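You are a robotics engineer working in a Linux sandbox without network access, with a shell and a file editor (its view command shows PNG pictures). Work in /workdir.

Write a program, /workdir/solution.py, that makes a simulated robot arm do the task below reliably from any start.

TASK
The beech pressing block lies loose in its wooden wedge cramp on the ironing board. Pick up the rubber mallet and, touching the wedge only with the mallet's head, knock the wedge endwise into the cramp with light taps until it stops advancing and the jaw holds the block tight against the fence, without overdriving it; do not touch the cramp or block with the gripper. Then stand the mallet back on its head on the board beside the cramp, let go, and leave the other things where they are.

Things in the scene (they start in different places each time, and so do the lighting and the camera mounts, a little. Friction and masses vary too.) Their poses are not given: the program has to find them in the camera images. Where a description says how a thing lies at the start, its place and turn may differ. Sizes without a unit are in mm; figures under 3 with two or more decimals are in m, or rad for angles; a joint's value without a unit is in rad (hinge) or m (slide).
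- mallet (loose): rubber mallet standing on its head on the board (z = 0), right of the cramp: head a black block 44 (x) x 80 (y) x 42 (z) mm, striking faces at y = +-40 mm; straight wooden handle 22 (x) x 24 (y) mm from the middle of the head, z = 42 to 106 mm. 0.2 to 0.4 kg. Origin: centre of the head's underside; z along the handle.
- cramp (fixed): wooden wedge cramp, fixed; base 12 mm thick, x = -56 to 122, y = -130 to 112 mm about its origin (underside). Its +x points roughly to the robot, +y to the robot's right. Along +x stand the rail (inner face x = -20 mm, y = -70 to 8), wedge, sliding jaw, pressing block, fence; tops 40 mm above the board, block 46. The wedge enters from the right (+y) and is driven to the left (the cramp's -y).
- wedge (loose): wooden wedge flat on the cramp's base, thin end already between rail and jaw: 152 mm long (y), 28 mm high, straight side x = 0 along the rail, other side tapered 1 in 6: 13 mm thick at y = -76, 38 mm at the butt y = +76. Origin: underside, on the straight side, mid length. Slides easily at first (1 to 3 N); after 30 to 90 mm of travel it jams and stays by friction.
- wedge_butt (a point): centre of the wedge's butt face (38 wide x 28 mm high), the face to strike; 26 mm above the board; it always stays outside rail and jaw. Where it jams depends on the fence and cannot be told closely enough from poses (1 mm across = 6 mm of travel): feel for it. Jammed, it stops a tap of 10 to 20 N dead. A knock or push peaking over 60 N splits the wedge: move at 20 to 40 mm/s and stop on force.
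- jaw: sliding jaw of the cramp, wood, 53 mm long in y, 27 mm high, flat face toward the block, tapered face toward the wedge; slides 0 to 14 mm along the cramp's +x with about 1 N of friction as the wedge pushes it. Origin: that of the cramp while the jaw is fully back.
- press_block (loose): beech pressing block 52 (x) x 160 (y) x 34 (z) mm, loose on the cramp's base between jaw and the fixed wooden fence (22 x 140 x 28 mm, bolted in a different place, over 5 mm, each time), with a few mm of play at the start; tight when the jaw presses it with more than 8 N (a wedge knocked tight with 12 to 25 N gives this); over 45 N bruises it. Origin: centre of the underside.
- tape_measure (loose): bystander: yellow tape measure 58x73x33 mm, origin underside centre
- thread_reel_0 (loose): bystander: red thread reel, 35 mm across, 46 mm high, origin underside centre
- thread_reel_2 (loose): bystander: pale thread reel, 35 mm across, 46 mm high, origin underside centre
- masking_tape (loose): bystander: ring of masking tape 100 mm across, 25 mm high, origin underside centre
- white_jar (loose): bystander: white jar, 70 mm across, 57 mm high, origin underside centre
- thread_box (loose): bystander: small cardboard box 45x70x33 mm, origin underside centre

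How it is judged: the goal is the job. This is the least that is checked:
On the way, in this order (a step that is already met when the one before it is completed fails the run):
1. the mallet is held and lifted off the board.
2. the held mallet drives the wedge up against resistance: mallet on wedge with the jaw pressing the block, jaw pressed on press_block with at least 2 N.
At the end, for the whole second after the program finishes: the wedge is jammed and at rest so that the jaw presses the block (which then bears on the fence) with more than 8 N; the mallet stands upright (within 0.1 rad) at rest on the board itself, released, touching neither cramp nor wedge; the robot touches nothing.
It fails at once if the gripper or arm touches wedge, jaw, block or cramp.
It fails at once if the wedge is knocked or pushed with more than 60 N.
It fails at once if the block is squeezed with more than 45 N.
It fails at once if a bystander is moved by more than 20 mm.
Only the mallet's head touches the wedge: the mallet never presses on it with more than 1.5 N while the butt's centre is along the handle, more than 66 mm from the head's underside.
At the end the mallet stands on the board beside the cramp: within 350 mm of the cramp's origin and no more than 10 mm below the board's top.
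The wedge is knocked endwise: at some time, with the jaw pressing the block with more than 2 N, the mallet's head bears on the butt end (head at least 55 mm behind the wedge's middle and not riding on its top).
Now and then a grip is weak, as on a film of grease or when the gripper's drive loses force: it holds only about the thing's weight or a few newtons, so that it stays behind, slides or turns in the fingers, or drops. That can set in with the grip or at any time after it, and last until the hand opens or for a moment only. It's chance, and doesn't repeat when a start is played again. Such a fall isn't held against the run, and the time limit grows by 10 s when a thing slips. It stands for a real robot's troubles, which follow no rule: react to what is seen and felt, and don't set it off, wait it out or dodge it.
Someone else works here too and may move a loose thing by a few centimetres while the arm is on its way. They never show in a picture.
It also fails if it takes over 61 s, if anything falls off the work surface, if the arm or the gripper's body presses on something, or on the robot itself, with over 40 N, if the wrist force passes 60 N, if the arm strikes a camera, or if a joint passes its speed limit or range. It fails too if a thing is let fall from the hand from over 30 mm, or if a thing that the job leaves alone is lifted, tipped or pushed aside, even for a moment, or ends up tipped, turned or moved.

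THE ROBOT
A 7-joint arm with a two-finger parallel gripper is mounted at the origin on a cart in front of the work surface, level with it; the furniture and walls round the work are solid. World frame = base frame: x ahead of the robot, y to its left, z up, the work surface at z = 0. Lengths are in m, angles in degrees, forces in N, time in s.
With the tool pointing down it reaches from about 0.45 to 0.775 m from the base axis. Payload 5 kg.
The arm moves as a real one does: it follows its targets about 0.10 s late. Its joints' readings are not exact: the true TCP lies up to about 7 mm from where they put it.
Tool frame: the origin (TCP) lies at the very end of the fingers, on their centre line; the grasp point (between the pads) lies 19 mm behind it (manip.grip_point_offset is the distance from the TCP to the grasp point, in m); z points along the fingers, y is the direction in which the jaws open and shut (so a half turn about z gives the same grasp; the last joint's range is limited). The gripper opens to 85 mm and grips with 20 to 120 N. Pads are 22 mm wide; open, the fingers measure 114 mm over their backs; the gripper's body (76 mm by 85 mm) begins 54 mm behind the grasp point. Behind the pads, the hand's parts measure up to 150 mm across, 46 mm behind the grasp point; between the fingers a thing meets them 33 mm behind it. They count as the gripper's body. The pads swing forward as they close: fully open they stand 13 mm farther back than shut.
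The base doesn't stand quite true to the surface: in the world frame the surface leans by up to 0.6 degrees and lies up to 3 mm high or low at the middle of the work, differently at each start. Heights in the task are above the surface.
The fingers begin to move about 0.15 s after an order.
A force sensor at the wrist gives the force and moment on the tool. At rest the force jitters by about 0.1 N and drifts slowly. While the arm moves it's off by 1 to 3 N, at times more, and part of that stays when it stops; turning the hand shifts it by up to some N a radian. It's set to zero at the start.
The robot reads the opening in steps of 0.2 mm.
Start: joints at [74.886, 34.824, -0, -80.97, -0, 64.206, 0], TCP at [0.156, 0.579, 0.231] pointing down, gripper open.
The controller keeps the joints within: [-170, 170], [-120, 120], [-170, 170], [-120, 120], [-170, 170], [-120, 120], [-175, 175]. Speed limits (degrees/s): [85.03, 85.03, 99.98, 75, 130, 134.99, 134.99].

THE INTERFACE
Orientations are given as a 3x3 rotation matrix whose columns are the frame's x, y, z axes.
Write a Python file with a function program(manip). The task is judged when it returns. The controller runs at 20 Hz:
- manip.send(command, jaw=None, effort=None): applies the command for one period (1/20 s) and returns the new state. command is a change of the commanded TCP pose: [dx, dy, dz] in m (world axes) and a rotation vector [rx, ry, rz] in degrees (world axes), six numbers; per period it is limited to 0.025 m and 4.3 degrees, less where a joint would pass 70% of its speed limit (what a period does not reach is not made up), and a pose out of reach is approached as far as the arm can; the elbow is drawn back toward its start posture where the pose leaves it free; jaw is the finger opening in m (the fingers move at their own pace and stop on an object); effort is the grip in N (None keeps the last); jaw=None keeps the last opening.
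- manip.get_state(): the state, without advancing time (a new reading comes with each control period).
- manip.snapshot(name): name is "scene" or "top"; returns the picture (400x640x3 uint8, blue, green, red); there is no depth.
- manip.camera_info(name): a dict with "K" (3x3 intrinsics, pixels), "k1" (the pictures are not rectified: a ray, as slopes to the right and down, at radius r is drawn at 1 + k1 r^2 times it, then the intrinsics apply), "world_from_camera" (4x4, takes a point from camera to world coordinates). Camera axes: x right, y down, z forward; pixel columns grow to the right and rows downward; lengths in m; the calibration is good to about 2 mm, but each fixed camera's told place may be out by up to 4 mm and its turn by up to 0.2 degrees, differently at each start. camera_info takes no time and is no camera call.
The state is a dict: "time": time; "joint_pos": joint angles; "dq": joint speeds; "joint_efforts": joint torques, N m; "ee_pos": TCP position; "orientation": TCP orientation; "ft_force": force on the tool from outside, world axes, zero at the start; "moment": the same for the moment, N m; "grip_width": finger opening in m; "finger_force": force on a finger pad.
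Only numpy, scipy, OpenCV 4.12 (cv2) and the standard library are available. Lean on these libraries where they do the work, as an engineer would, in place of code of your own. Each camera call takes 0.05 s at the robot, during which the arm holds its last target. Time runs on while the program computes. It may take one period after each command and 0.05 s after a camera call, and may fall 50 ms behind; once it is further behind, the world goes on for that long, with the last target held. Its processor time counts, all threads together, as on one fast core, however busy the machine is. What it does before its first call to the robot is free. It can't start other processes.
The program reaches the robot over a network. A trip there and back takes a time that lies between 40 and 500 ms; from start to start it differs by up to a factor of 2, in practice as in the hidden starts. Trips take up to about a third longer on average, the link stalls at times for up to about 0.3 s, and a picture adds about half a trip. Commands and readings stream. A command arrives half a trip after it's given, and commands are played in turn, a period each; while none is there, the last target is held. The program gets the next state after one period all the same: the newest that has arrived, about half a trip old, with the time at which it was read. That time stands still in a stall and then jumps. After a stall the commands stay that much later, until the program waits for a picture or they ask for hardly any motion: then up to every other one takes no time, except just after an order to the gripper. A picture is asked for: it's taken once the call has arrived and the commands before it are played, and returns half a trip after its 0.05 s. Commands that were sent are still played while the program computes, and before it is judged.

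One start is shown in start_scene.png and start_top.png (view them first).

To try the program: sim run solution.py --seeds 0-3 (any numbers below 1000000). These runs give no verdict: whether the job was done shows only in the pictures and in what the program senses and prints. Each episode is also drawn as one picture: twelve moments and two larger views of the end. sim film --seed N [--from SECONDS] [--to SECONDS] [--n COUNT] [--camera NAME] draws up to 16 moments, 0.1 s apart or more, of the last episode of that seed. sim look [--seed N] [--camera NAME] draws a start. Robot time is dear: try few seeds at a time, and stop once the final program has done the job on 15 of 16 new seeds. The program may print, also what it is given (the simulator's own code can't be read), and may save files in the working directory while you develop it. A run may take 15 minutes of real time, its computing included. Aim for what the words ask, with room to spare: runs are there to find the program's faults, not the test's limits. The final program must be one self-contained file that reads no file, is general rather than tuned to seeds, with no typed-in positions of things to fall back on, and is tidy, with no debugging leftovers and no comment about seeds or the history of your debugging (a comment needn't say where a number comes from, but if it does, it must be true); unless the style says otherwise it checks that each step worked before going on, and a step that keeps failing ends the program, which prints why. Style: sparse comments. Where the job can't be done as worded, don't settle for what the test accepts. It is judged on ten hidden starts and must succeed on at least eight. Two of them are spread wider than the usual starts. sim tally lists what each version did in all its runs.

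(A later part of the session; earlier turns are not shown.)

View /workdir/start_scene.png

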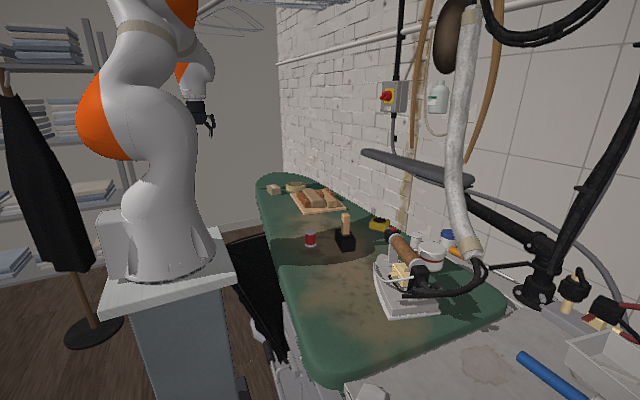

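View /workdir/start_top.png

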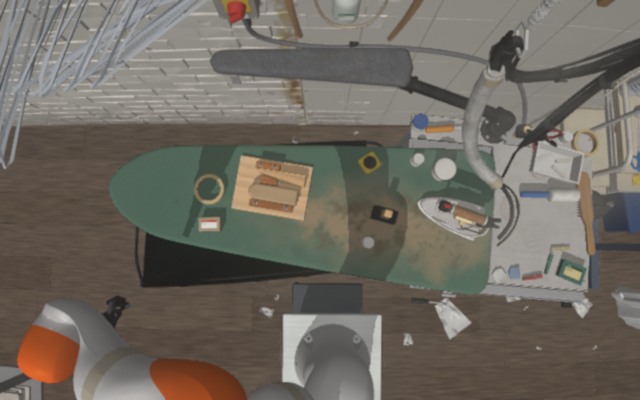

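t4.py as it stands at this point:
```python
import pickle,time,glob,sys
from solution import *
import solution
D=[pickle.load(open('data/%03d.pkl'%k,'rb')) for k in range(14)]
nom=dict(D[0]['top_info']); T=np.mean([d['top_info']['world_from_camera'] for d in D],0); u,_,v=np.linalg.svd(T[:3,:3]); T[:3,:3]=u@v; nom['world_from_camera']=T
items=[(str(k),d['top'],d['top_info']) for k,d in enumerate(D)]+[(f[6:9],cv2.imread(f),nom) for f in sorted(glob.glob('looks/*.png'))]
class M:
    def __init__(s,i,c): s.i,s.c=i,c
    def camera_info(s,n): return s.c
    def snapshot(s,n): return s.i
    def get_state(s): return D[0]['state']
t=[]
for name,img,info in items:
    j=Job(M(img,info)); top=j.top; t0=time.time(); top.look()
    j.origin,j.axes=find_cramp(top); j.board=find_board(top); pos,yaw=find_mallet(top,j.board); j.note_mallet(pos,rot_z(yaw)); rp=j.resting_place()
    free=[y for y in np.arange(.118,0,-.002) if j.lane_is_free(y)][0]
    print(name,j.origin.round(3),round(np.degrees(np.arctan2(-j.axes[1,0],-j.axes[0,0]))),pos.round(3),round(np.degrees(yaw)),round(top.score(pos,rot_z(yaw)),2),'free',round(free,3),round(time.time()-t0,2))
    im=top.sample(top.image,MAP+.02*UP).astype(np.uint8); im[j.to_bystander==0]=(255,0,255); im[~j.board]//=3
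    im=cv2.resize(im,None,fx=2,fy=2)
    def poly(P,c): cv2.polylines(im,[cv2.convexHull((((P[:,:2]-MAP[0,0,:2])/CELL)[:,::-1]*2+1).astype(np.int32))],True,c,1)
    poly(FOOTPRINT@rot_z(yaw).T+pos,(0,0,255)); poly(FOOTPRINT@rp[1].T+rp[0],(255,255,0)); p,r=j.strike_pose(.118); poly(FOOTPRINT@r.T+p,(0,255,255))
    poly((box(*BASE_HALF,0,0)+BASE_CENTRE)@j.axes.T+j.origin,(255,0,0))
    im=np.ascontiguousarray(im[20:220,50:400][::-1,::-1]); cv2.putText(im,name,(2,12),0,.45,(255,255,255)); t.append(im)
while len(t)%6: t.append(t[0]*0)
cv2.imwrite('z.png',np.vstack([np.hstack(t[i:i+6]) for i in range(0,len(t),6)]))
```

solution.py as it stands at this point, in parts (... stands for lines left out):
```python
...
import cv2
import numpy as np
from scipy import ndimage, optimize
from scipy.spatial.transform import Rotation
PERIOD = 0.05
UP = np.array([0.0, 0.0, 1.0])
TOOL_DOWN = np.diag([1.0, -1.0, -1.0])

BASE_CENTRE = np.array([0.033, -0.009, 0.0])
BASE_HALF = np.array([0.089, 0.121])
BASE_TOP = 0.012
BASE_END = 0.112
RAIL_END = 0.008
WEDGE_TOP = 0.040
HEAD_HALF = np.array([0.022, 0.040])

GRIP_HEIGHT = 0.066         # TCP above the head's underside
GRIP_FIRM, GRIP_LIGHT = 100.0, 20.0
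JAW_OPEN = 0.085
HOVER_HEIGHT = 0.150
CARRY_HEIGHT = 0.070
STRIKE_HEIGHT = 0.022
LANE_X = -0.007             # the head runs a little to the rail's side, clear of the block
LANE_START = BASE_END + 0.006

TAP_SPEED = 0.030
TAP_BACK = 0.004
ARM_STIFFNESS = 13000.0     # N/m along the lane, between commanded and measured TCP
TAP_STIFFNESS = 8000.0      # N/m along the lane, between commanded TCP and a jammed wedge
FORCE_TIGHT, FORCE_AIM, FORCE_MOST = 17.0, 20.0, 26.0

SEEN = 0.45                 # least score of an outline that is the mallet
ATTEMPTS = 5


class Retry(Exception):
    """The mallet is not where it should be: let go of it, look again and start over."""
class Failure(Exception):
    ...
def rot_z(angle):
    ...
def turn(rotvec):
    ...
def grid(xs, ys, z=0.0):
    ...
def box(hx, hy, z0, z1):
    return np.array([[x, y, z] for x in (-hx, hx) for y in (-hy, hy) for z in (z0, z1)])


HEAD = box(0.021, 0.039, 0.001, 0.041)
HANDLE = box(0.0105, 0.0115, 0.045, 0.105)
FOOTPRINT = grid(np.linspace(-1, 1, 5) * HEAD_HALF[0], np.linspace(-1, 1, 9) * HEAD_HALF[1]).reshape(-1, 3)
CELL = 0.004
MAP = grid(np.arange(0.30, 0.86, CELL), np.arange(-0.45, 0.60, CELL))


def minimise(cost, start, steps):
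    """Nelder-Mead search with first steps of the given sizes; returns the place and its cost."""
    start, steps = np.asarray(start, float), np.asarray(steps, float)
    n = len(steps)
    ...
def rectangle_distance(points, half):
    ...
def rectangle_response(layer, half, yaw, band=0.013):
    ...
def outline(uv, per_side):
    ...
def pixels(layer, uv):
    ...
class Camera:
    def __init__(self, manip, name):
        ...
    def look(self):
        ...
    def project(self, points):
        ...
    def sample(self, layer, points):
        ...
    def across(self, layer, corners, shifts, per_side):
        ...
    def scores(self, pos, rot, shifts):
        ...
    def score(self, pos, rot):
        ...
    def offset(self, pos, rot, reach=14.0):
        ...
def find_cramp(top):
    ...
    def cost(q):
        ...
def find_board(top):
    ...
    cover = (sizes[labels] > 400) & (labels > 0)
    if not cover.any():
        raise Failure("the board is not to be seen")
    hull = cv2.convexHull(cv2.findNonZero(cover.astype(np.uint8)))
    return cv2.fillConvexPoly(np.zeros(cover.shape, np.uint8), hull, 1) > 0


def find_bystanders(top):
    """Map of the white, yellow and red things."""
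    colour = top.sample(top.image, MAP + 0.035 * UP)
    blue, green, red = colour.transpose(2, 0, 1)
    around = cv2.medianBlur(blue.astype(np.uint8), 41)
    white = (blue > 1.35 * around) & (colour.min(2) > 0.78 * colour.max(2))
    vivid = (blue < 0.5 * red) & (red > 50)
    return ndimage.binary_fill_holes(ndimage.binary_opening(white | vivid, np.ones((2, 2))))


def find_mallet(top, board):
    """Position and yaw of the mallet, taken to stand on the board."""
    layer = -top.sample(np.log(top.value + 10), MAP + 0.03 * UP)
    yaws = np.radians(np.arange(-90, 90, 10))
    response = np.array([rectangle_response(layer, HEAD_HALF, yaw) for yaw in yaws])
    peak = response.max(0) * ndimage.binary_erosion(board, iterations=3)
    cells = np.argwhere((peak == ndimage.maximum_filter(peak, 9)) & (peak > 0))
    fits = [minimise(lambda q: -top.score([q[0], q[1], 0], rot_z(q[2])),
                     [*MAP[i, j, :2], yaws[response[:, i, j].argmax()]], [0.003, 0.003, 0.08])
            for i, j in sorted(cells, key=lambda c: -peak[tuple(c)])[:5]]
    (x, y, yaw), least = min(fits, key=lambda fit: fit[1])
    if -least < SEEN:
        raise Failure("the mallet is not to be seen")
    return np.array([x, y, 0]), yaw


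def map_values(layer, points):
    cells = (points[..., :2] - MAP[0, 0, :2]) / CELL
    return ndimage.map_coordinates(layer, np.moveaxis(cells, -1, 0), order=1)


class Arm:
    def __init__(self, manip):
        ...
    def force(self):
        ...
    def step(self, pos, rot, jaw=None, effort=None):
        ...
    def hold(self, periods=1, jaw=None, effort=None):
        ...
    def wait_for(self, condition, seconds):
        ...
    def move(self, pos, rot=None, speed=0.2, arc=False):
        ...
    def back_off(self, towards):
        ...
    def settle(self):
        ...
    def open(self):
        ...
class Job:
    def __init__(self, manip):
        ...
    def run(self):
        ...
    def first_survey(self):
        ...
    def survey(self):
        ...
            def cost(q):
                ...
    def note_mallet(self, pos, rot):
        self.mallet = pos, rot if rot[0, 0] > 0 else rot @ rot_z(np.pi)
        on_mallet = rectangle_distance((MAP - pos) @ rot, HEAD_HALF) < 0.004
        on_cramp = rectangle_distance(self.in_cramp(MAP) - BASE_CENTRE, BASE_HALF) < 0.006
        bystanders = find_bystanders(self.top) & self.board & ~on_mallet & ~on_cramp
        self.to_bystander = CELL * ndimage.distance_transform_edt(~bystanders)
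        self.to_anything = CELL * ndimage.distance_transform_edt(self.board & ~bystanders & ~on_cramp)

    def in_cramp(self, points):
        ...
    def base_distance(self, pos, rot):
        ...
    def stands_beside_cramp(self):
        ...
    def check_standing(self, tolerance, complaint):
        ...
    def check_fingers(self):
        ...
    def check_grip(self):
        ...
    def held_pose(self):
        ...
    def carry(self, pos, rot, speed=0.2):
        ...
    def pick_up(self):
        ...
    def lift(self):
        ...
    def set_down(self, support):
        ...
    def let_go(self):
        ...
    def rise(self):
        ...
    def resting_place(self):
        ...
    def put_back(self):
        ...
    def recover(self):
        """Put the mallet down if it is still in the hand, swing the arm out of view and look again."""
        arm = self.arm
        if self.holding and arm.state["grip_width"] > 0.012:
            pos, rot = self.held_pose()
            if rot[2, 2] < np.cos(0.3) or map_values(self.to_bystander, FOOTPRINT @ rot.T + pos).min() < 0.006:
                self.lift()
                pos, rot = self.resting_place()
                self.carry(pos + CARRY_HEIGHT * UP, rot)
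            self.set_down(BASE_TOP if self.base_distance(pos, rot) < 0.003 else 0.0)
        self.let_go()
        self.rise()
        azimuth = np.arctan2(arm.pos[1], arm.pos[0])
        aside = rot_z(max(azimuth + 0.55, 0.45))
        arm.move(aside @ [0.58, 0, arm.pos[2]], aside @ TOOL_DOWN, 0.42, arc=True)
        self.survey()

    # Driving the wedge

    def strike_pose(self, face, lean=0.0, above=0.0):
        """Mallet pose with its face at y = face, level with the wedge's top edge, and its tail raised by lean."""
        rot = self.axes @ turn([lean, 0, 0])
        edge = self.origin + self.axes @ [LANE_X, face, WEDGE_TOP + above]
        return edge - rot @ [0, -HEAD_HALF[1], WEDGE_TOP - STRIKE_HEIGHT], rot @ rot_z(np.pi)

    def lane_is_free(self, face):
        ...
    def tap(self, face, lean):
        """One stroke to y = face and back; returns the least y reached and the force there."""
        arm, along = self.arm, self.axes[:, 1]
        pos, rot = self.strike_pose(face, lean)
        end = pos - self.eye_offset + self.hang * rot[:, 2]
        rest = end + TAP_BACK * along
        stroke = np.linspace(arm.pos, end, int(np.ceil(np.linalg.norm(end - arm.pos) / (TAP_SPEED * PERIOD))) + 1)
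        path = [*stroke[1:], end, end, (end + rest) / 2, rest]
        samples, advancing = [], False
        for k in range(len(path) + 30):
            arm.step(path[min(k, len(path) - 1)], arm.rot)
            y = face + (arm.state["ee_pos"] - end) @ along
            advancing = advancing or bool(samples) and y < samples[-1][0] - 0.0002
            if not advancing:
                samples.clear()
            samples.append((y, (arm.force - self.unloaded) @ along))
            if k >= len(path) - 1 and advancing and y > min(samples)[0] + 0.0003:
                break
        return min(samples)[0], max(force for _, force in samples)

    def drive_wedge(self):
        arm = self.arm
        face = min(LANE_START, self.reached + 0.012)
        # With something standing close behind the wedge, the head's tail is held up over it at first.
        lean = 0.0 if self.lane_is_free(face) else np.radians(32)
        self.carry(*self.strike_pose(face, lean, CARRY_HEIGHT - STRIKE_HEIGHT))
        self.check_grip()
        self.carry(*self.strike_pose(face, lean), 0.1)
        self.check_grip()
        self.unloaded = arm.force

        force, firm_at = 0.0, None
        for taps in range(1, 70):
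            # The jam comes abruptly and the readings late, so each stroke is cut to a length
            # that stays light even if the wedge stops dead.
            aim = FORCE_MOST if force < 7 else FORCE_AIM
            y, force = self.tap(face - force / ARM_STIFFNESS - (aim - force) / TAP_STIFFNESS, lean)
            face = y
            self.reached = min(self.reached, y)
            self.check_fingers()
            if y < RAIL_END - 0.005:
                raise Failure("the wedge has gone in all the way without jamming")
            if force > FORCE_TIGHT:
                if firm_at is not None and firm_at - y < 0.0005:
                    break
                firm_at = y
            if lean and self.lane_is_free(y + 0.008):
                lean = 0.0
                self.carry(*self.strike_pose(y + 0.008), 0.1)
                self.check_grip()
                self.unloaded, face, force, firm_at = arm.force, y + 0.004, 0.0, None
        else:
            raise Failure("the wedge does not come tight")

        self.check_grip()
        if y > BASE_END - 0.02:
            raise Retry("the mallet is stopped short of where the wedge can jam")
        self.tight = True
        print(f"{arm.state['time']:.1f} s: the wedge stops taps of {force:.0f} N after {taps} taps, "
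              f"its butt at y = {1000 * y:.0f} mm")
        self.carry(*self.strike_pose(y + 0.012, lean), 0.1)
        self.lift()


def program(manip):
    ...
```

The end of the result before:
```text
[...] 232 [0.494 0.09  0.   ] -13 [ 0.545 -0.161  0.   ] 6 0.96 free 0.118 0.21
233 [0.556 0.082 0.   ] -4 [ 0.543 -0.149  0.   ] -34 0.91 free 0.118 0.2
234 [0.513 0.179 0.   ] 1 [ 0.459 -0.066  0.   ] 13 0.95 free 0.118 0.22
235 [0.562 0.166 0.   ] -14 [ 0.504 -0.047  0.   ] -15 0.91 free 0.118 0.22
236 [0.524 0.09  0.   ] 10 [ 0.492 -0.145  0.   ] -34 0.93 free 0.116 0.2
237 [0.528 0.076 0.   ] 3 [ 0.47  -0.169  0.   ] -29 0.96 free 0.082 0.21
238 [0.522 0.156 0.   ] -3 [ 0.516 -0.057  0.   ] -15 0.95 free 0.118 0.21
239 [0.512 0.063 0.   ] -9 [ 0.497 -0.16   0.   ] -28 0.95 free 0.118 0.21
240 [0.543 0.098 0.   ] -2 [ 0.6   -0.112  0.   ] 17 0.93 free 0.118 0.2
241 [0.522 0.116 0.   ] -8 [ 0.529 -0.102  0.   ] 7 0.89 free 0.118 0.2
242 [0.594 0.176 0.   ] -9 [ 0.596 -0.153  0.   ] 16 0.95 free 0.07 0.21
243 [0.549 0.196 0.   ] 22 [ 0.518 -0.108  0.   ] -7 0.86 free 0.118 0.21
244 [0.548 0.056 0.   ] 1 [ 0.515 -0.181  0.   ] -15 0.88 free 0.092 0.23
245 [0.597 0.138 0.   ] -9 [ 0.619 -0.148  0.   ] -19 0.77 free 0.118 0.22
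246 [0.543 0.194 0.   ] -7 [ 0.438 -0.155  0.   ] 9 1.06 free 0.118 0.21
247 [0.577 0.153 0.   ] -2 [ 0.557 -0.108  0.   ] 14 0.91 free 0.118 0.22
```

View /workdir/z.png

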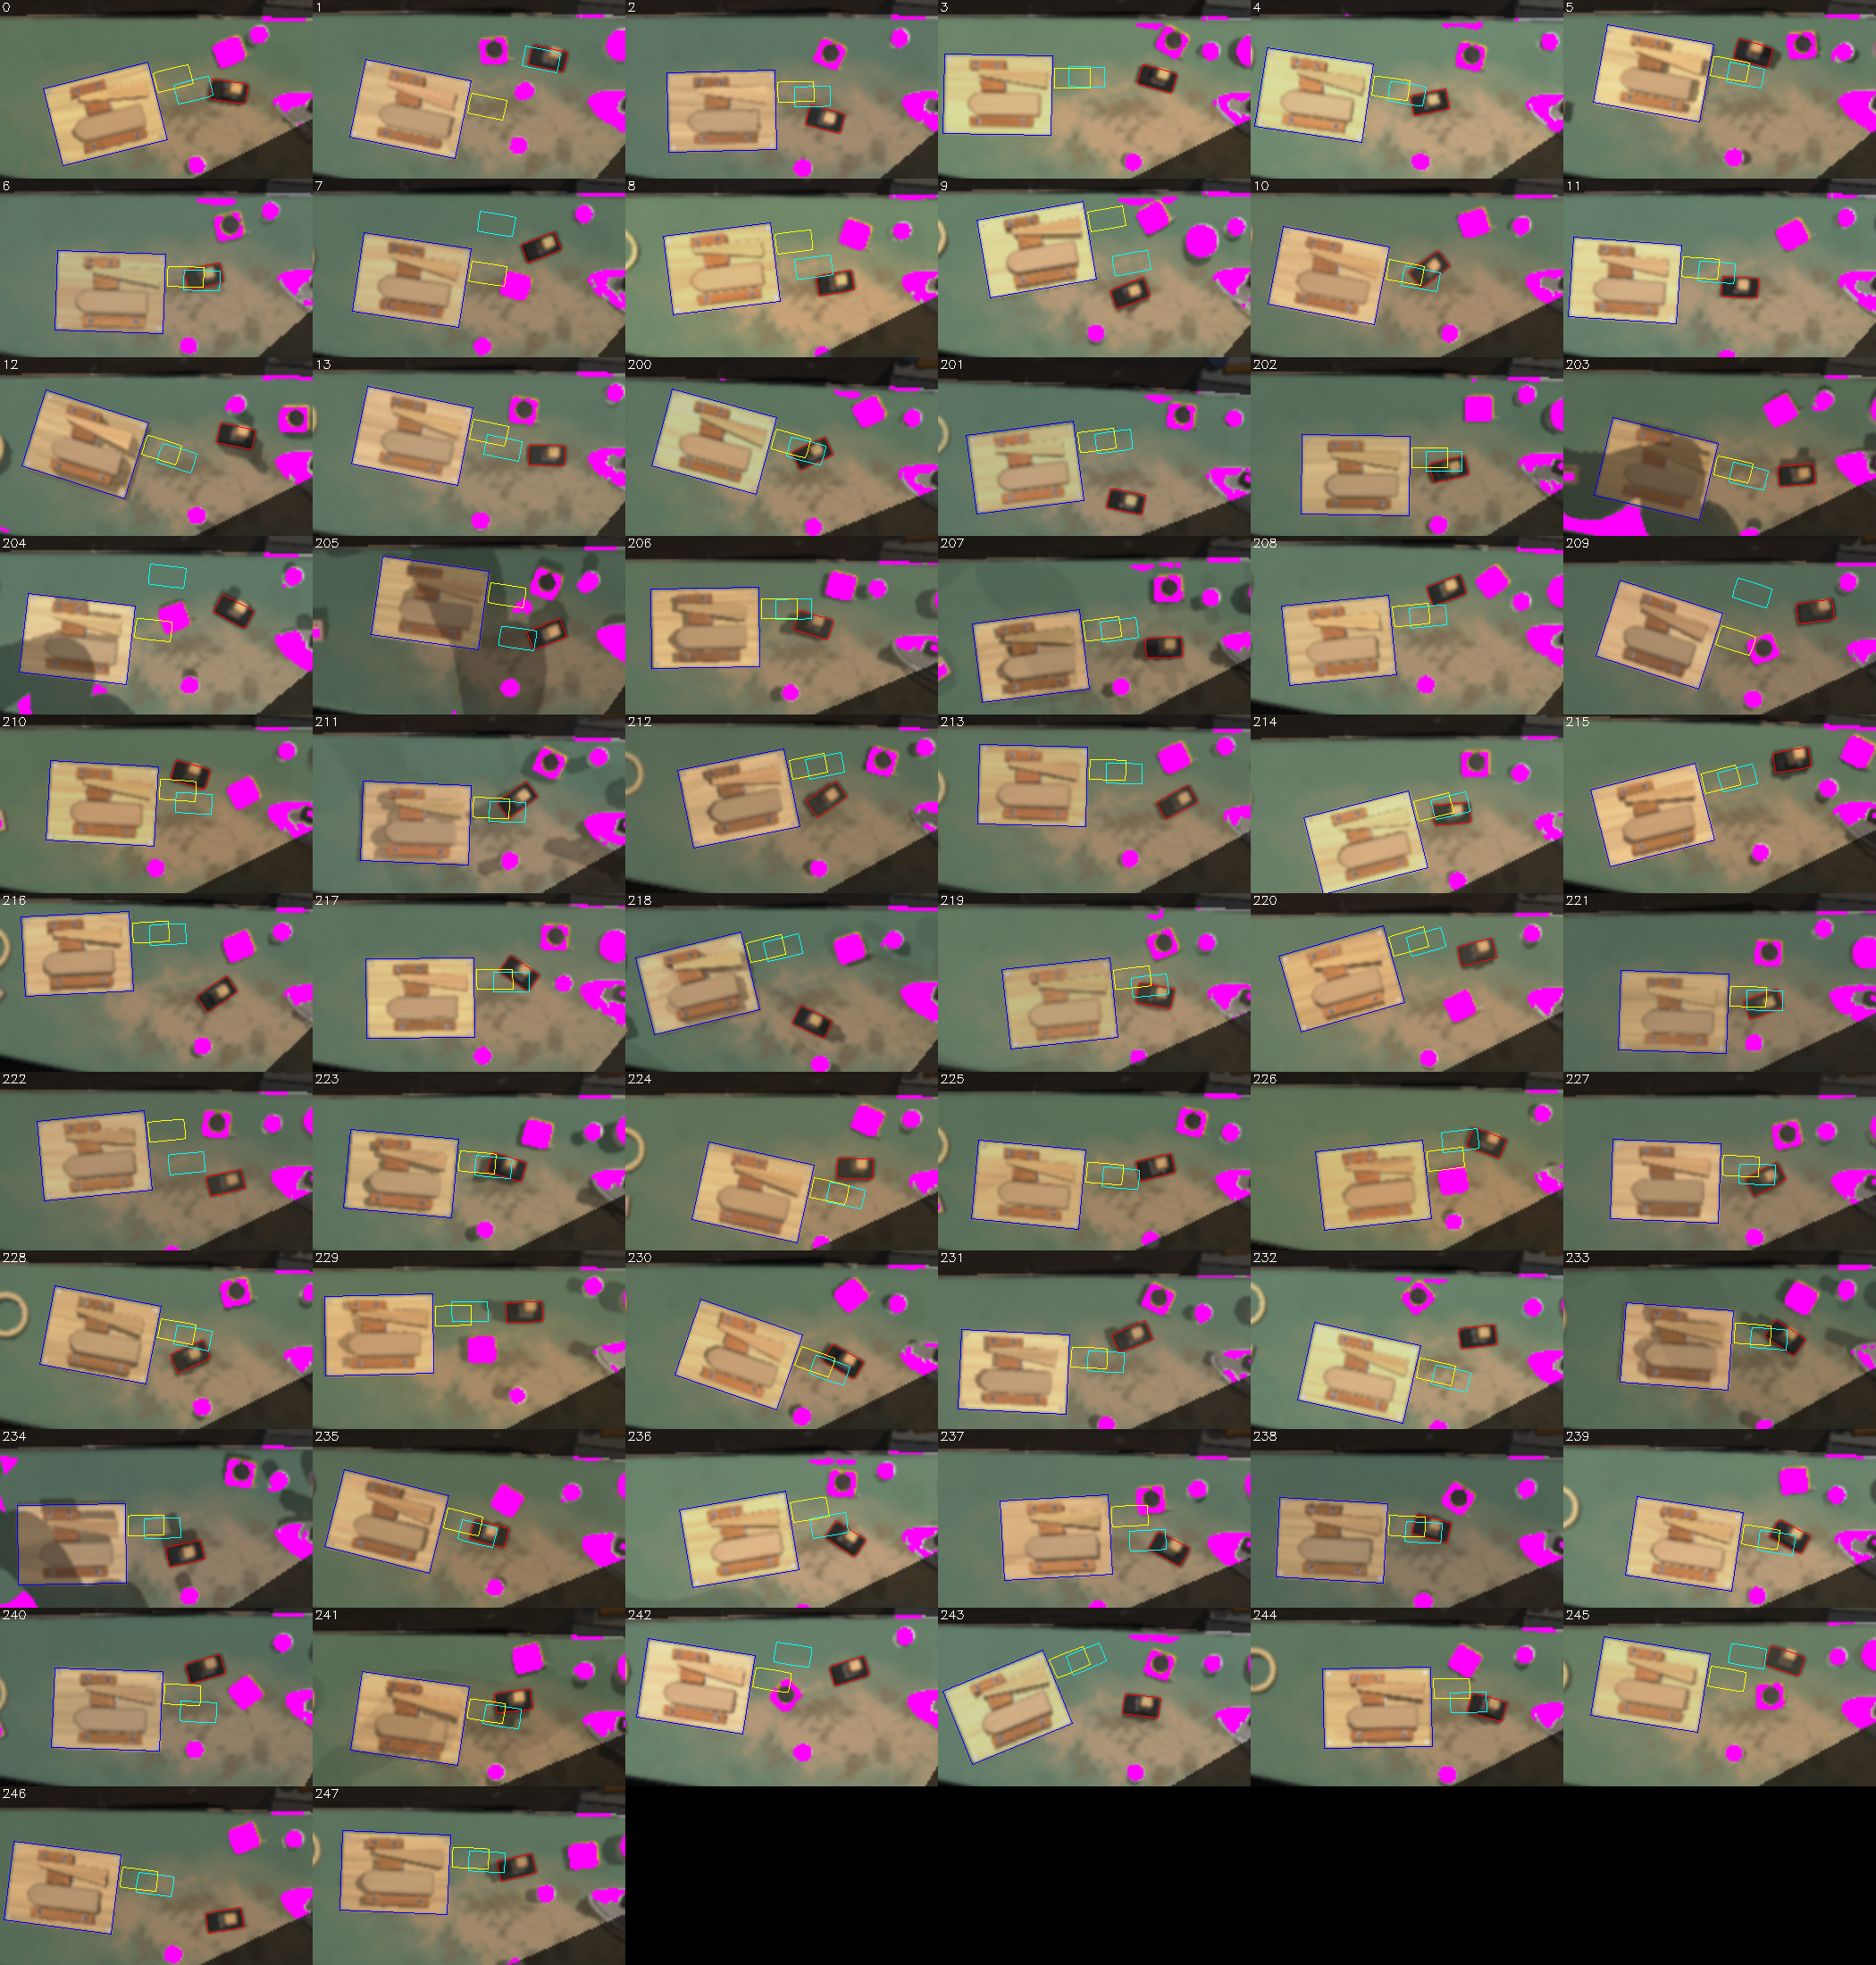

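```bash
cd /workdir; python3 - <<'E'
s=open('solution.py').read()
def rep(a,b):
    global s
    assert s.count(a)==1,(s.count(a),a)
    s=s.replace(a,b)
rep("MAP = grid(np.arange(0.30, 0.86, CELL), np.arange(-0.45, 0.60, CELL))","MAP = grid(np.arange(0.24, 0.82, CELL), np.arange(-0.62, 0.56, CELL))")
rep(s[s.index("def find_bystanders"):s.index("def find_mallet")],'''def find_bystanders(top, where):
    """Maps of the yellow tape measure and of the taller things, whose tops are white."""
    colour = top.sample(top.image, MAP + 0.038 * UP)
    blue, _, red = colour.transpose(2, 0, 1)
    around = cv2.medianBlur(blue.astype(np.uint8), 41)
    white = (blue > 1.35 * around) & (colour.min(2) > 0.79 * colour.max(2))
    yellow = (blue < 0.52 * red) & (red > 50)
    maps = []
    for mask in (ndimage.binary_closing(yellow & where, iterations=2), ndimage.binary_opening(white & where)):
        filled = np.zeros(mask.shape, np.uint8)
        for contour in cv2.findContours(mask.astype(np.uint8), cv2.RETR_EXTERNAL, cv2.CHAIN_APPROX_SIMPLE)[0]:
            if cv2.contourArea(contour) > 10:
                cv2.fillConvexPoly(filled, cv2.convexHull(contour), 1)
        maps.append(ndimage.binary_dilation(filled))
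    return maps


''')
rep('''        bystanders = find_bystanders(self.top) & self.board & ~on_mallet & ~on_cramp
        self.to_bystander = CELL * ndimage.distance_transform_edt(~bystanders)
        self.to_anything = CELL * ndimage.distance_transform_edt(self.board & ~bystanders & ~on_cramp)
''','''        low, tall = find_bystanders(self.top, self.board & ~on_mallet & ~on_cramp)
        self.bystanders = [(distance_map(low), TAPE_HEIGHT), (distance_map(tall), TALL_HEIGHT)]
        self.to_anything = distance_map(~self.board | low | tall | on_cramp)

    def clearance(self, pos, rot):
        """Least distance from the head's underside to a bystander."""
        points = FOOTPRINT @ rot.T + pos
        return min(np.hypot(map_values(distance, points), np.maximum(points[:, 2] - height, 0)).min()
                   for distance, height in self.bystanders)
''')
rep('''def map_values(''','''def distance_map(mask):
    return CELL * ndimage.distance_transform_edt(~mask) if mask.any() else np.ones(mask.shape)


def map_values(''')
rep("HEAD_HALF = np.array([0.022, 0.040])\n","HEAD_HALF = np.array([0.022, 0.040])\nTAPE_HEIGHT, TALL_HEIGHT = 0.033, 0.052\n")
rep('''LANE_X = -0.007             # the head runs a little to the rail's side, clear of the block
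LANE_START = BASE_END + 0.006
''','''LANE_START = BASE_END + 0.006

# How the head meets the wedge: x in the cramp's frame, lean that raises its tail, extra height.
# The plain stance runs a little to the rail's side, clear of the block; the others avoid bystanders.
PLAIN = (-0.007, 0.0, 0.0)
STANCES = [(x, lean, extra) for x in (-0.007, -0.002, -0.014, -0.021)
           for lean, extra in ((0.0, 0.0), (0.4, 0.0), (0.55, 0.003), (0.7, 0.005))]
''')
rep("if rot[2, 2] < np.cos(0.3) or map_values(self.to_bystander, FOOTPRINT @ rot.T + pos).min() < 0.006:",
    "if rot[2, 2] < np.cos(0.3) or self.clearance(pos * [1, 1, 0], rot) < 0.004:")
rep(s[s.index("    def strike_pose"):s.index("        end = pos - self.eye_offset")],'''    def strike_pose(self, face, stance, above=0.0):
        """Mallet pose in which its face passes through y = face at the height of the wedge's top."""
        x, lean, extra = stance
        rot = self.axes @ turn([lean, 0, 0])
        edge = self.origin + self.axes @ [x, face, WEDGE_TOP + above]
        return edge - rot @ [0, -HEAD_HALF[1], WEDGE_TOP - STRIKE_HEIGHT - extra], rot @ rot_z(np.pi)

    def choose_stance(self, face):
        def merit(stance):
            room = min(self.clearance(*self.strike_pose(face, stance)), 0.009)
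            return room - 0.003 * stance[1] - 0.05 * abs(stance[0] - PLAIN[0])

        return max(STANCES, key=merit)

    def tap(self, face, stance):
        """One stroke to y = face and back; returns the least y reached and the peak force."""
        arm, along = self.arm, self.axes[:, 1]
        pos, rot = self.strike_pose(face, stance)
''')
rep('''        # With something standing close behind the wedge, the head's tail is held up over it at first.
        lean = 0.0 if self.lane_is_free(face) else np.radians(32)
        self.carry(*self.strike_pose(face, lean, CARRY_HEIGHT - STRIKE_HEIGHT))
        self.check_grip()
        self.carry(*self.strike_pose(face, lean), 0.1)
''','''        stance = self.choose_stance(face)
        if self.clearance(*self.strike_pose(face, stance)) < 0.002:
            raise Failure("a bystander leaves no room for the mallet behind the wedge")
        self.carry(*self.strike_pose(face, stance, CARRY_HEIGHT - STRIKE_HEIGHT))
        self.check_grip()
        self.carry(*self.strike_pose(face, stance), 0.1)
''')
rep("TAP_STIFFNESS, lean)","TAP_STIFFNESS, stance)")
rep('''            if lean and self.lane_is_free(y + 0.008):
                lean = 0.0
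                self.carry(*self.strike_pose(y + 0.008), 0.1)
''','''            if stance != PLAIN and self.clearance(*self.strike_pose(y + 0.008, PLAIN)) > 0.009:
                self.carry(*self.strike_pose(y + 0.008, stance), 0.1)
                stance = PLAIN
                self.carry(*self.strike_pose(y + 0.008, stance), 0.1)
''')
rep("self.strike_pose(y + 0.012, lean)","self.strike_pose(y + 0.008, stance)")
open('solution.py','w').write(s)
t=open('t4.py').read()
t=t.replace("free=[y for y in np.arange(.118,0,-.002) if j.lane_is_free(y)][0]","st=j.choose_stance(.118); free=[y for y in np.arange(.118,0,-.002) if j.clearance(*j.strike_pose(y,PLAIN))>.009][0]")
t=t.replace("    print(name,","    if st!=PLAIN: print(name,st,round(j.clearance(*j.strike_pose(.118,st)),4),").replace("im[j.to_bystander==0]=(255,0,255)","im[j.bystanders[0][0]==0]=(255,0,255);im[j.bystanders[1][0]==0]=(255,128,0)").replace("strike_pose(.118);","strike_pose(.118,st);").replace("im[20:220,50:400]","im[50:250,130:450]")
open('t4.py','w').write(t)
E
python3 t4.py
cat > wrap.txt <<'E'


import os, pickle, time as _t
_program = program
def program(manip):
    name = 'logs/r%d_%d' % (int(_t.time()) % 1000000, os.getpid()); f = open(name + '.pkl', 'wb'); print(name)
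    def log(*a): pickle.dump(a, f); f.flush()
    class M:
        def get_state(s): return manip.get_state()
        def camera_info(s, n):
            i = manip.camera_info(n); log('info', n, i); return i
        def snapshot(s, n):
            i = manip.snapshot(n); log('pic', n, i, manip.get_state()['time']); return i
        def send(s, c, jaw=None, effort=None):
            c, jaw, effort = INJECT(s, c, jaw, effort, manip.get_state())
            st = manip.send(c, jaw=jaw, effort=effort); log('step', np.array(c), jaw, effort, st); return st
    off = Camera.offset
    def offset(self, pos, rot, *a):
        r = off(self, pos, rot, *a); log('off', np.array(pos), np.array(rot), self.shift.copy(), r)
        LOOKS.append('%.1f:(%.1f,%.1f)%.2f' % (manip.get_state()['time'], *r[0], r[1])); return r
    Camera.offset = offset
    tap = Job.tap
    def tap2(self, face, stance):
        r = tap(self, face, stance); log('tap', face, stance, r); TAPS.append('%.1f/%.1f' % (r[0] * 1000, r[1])); return r
    Job.tap = tap2
    nm = Job.note_mallet
    def nm2(self, pos, rot):
        nm(self, pos, rot); log('survey', self.origin, self.axes, pos, rot)
        print('mallet', pos.round(3), Rotation.from_matrix(rot).as_rotvec(degrees=True).round(0), 'cramp', self.origin.round(3), 'eye', (self.eye_offset * 1000).round(1))
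    Job.note_mallet = nm2
    pu = Job.pick_up
    def pu2(self):
        pu(self); print('picked %.1f' % self.arm.state['time'], 'eye', (self.eye_offset * 1000).round(1), 'width %.1f' % (self.width * 1000))
    Job.pick_up = pu2
    try: _program(M())
    finally: print('looks', *LOOKS); print('taps', *TAPS)
LOOKS, TAPS = [], []
def INJECT(s, c, jaw, effort, st): return c, jaw, effort
E
cat solution.py wrap.txt > dev.py; sim run dev.py --seeds 3-4
```

View /workdir/z.png

```text
7 (-0.007, 0.4, 0.0) 0.0162 [0.542 0.113 0.   ] -9 [ 0.584 -0.164  0.   ] 22 1.0 free 0.098 0.23
9 (-0.007, 0.55, 0.003) 0.0166 [0.613 0.124 0.   ] 10 [ 0.481 -0.082  0.   ] 21 1.01 free 0.108 0.24
13 (-0.002, 0.0, 0.0) 0.0122 [0.593 0.109 0.   ] -11 [ 0.518 -0.176  0.   ] -1 0.86 free 0.114 0.22
204 (-0.002, 0.4, 0.0) 0.0092 [0.539 0.163 0.   ] -7 [ 0.569 -0.176  0.   ] -29 0.92 free 0.074 0.25
205 (-0.007, 0.7, 0.005) 0.0152 [0.619 0.071 0.   ] -8 [ 0.518 -0.177  0.   ] 21 0.95 free 0.086 0.24
209 (-0.007, 0.4, 0.0) 0.0138 [0.546 0.114 0.   ] -18 [ 0.569 -0.216  0.   ] 8 0.71 free 0.092 0.22
226 (-0.021, 0.4, 0.0) 0.0095 [0.518 0.068 0.   ] 6 [ 0.579 -0.18   0.   ] -20 0.78 free 0.046 0.23
236 (-0.002, 0.0, 0.0) 0.0096 [0.524 0.09  0.   ] 10 [ 0.492 -0.145  0.   ] -34 0.93 free 0.114 0.23
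237 (-0.007, 0.4, 0.0) 0.01 [0.528 0.076 0.   ] 3 [ 0.47  -0.169  0.   ] -29 0.96 free 0.08 0.22
242 (-0.007, 0.55, 0.003) 0.0134 [0.593 0.176 0.   ] -9 [ 0.596 -0.153  0.   ] 17 0.95 free 0.07 0.23
244 (-0.007, 0.4, 0.0) 0.0128 [0.548 0.056 0.   ] 1 [ 0.515 -0.181  0.   ] -15 0.88 free 0.088 0.21
seed 3: ran (36.49 s, 0.31 s of it while the program computed)
  peaks (forces smoothed over 0.04 s; joint_speed as a share of its limit): {'wrist_N': 25.65, 'joint_speed': 0.39}; upsets: ['mallet was moved 25 mm at 2.3 s']
  printed:
    logs/r218641_2061
    mallet [ 0.471 -0.099  0.   ] [  0.   0. -14.] cramp [0.522 0.124 0.   ] eye [ 3.   2.1 -0. ]
    3.2 s: the mallet has been moved
    mallet [ 0.458 -0.078  0.   ] [  0.   0. -15.] cramp [0.522 0.124 0.   ] eye [ 3.   2.1 -0. ]
    picked 10.7 eye [ 1.  -5.7 -0. ] width 22.9
    27.9 s: the wedge stops taps of 20 N after 27 taps, its butt at y = 44 mm
    35.0 s: the wedge is tight and the mallet stands beside the cramp
    looks 0.4:(-1.0,0.9)0.96 3.3:(-6.6,-2.2)0.75 7.1:(0.2,0.0)0.80 8.6:(0.1,0.1)0.83 10.9:(0.1,0.0)0.89 12.1:(0.0,0.0)0.99 13.2:(0.3,-0.0)0.94 28.1:(0.5,0.1)0.96 30.4:(0.1,-0.1)0.98 35.2:(0.2,0.3)0.99
    taps 114.8/0.6 111.7/1.3 108.6/0.8 105.4/1.0 102.4/1.2 99.4/1.0 96.3/0.9 93.3/0.8 90.3/0.9 87.3/1.0 84.3/0.8 81.3/1.3 78.3/1.0 75.3/0.8 72.4/1.0 69.5/1.3 66.6/1.2 63.7/1.8 60.8/1.9 58.0/1.6 55.1/1.9 52.2/1.3 49.4/2.5 46.6/2.3 44.4/12.4 44.0/19.6 44.0/20.1
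seed 4: ran (36.67 s, 0.2 s of it while the program computed)
  peaks (forces smoothed over 0.04 s; joint_speed as a share of its limit): {'wrist_N': 27.55, 'joint_speed': 0.41}
  printed:
    logs/r218641_2063
    mallet [ 0.509 -0.053  0.   ] [ 0.  0. 11.] cramp [0.557 0.191 0.   ] eye [-1.7 -2.7 -0. ]
    picked 7.5 eye [-1.6 -3.2 -0. ] width 22.9
    27.7 s: the wedge stops taps of 19 N after 31 taps, its butt at y = 31 mm
    35.1 s: the wedge is tight and the mallet stands beside the cramp
    looks 0.5:(0.0,-0.9)0.99 3.3:(-0.0,-0.2)0.89 5.2:(-0.1,-0.2)0.89 7.7:(0.3,-0.2)0.92 8.9:(0.4,-0.1)0.85 10.1:(0.4,0.2)0.79 27.9:(0.5,0.4)0.81 30.4:(0.4,-0.1)0.84 35.3:(0.5,0.2)0.86
    taps 114.9/0.2 111.8/0.6 108.7/0.7 105.7/0.4 102.6/0.3 99.5/0.4 96.4/0.3 93.7/0.4 90.7/0.8 87.6/1.0 84.8/0.7 81.7/0.8 78.6/0.5 75.6/0.7 72.6/1.1 69.6/0.7 66.7/0.7 63.7/0.5 60.6/0.9 57.7/0.9 54.7/1.0 51.8/1.0 48.9/1.1 45.9/1.2 43.0/1.7 40.0/1.8 37.1/1.5 34.2/2.1 31.9/9.6 31.4/17.6 31.4/19.0
seed 3 drawn, picture: /workdir/pics/film_18_3.png
seed 4 drawn, picture: /workdir/pics/film_18_4.png
2 run
```

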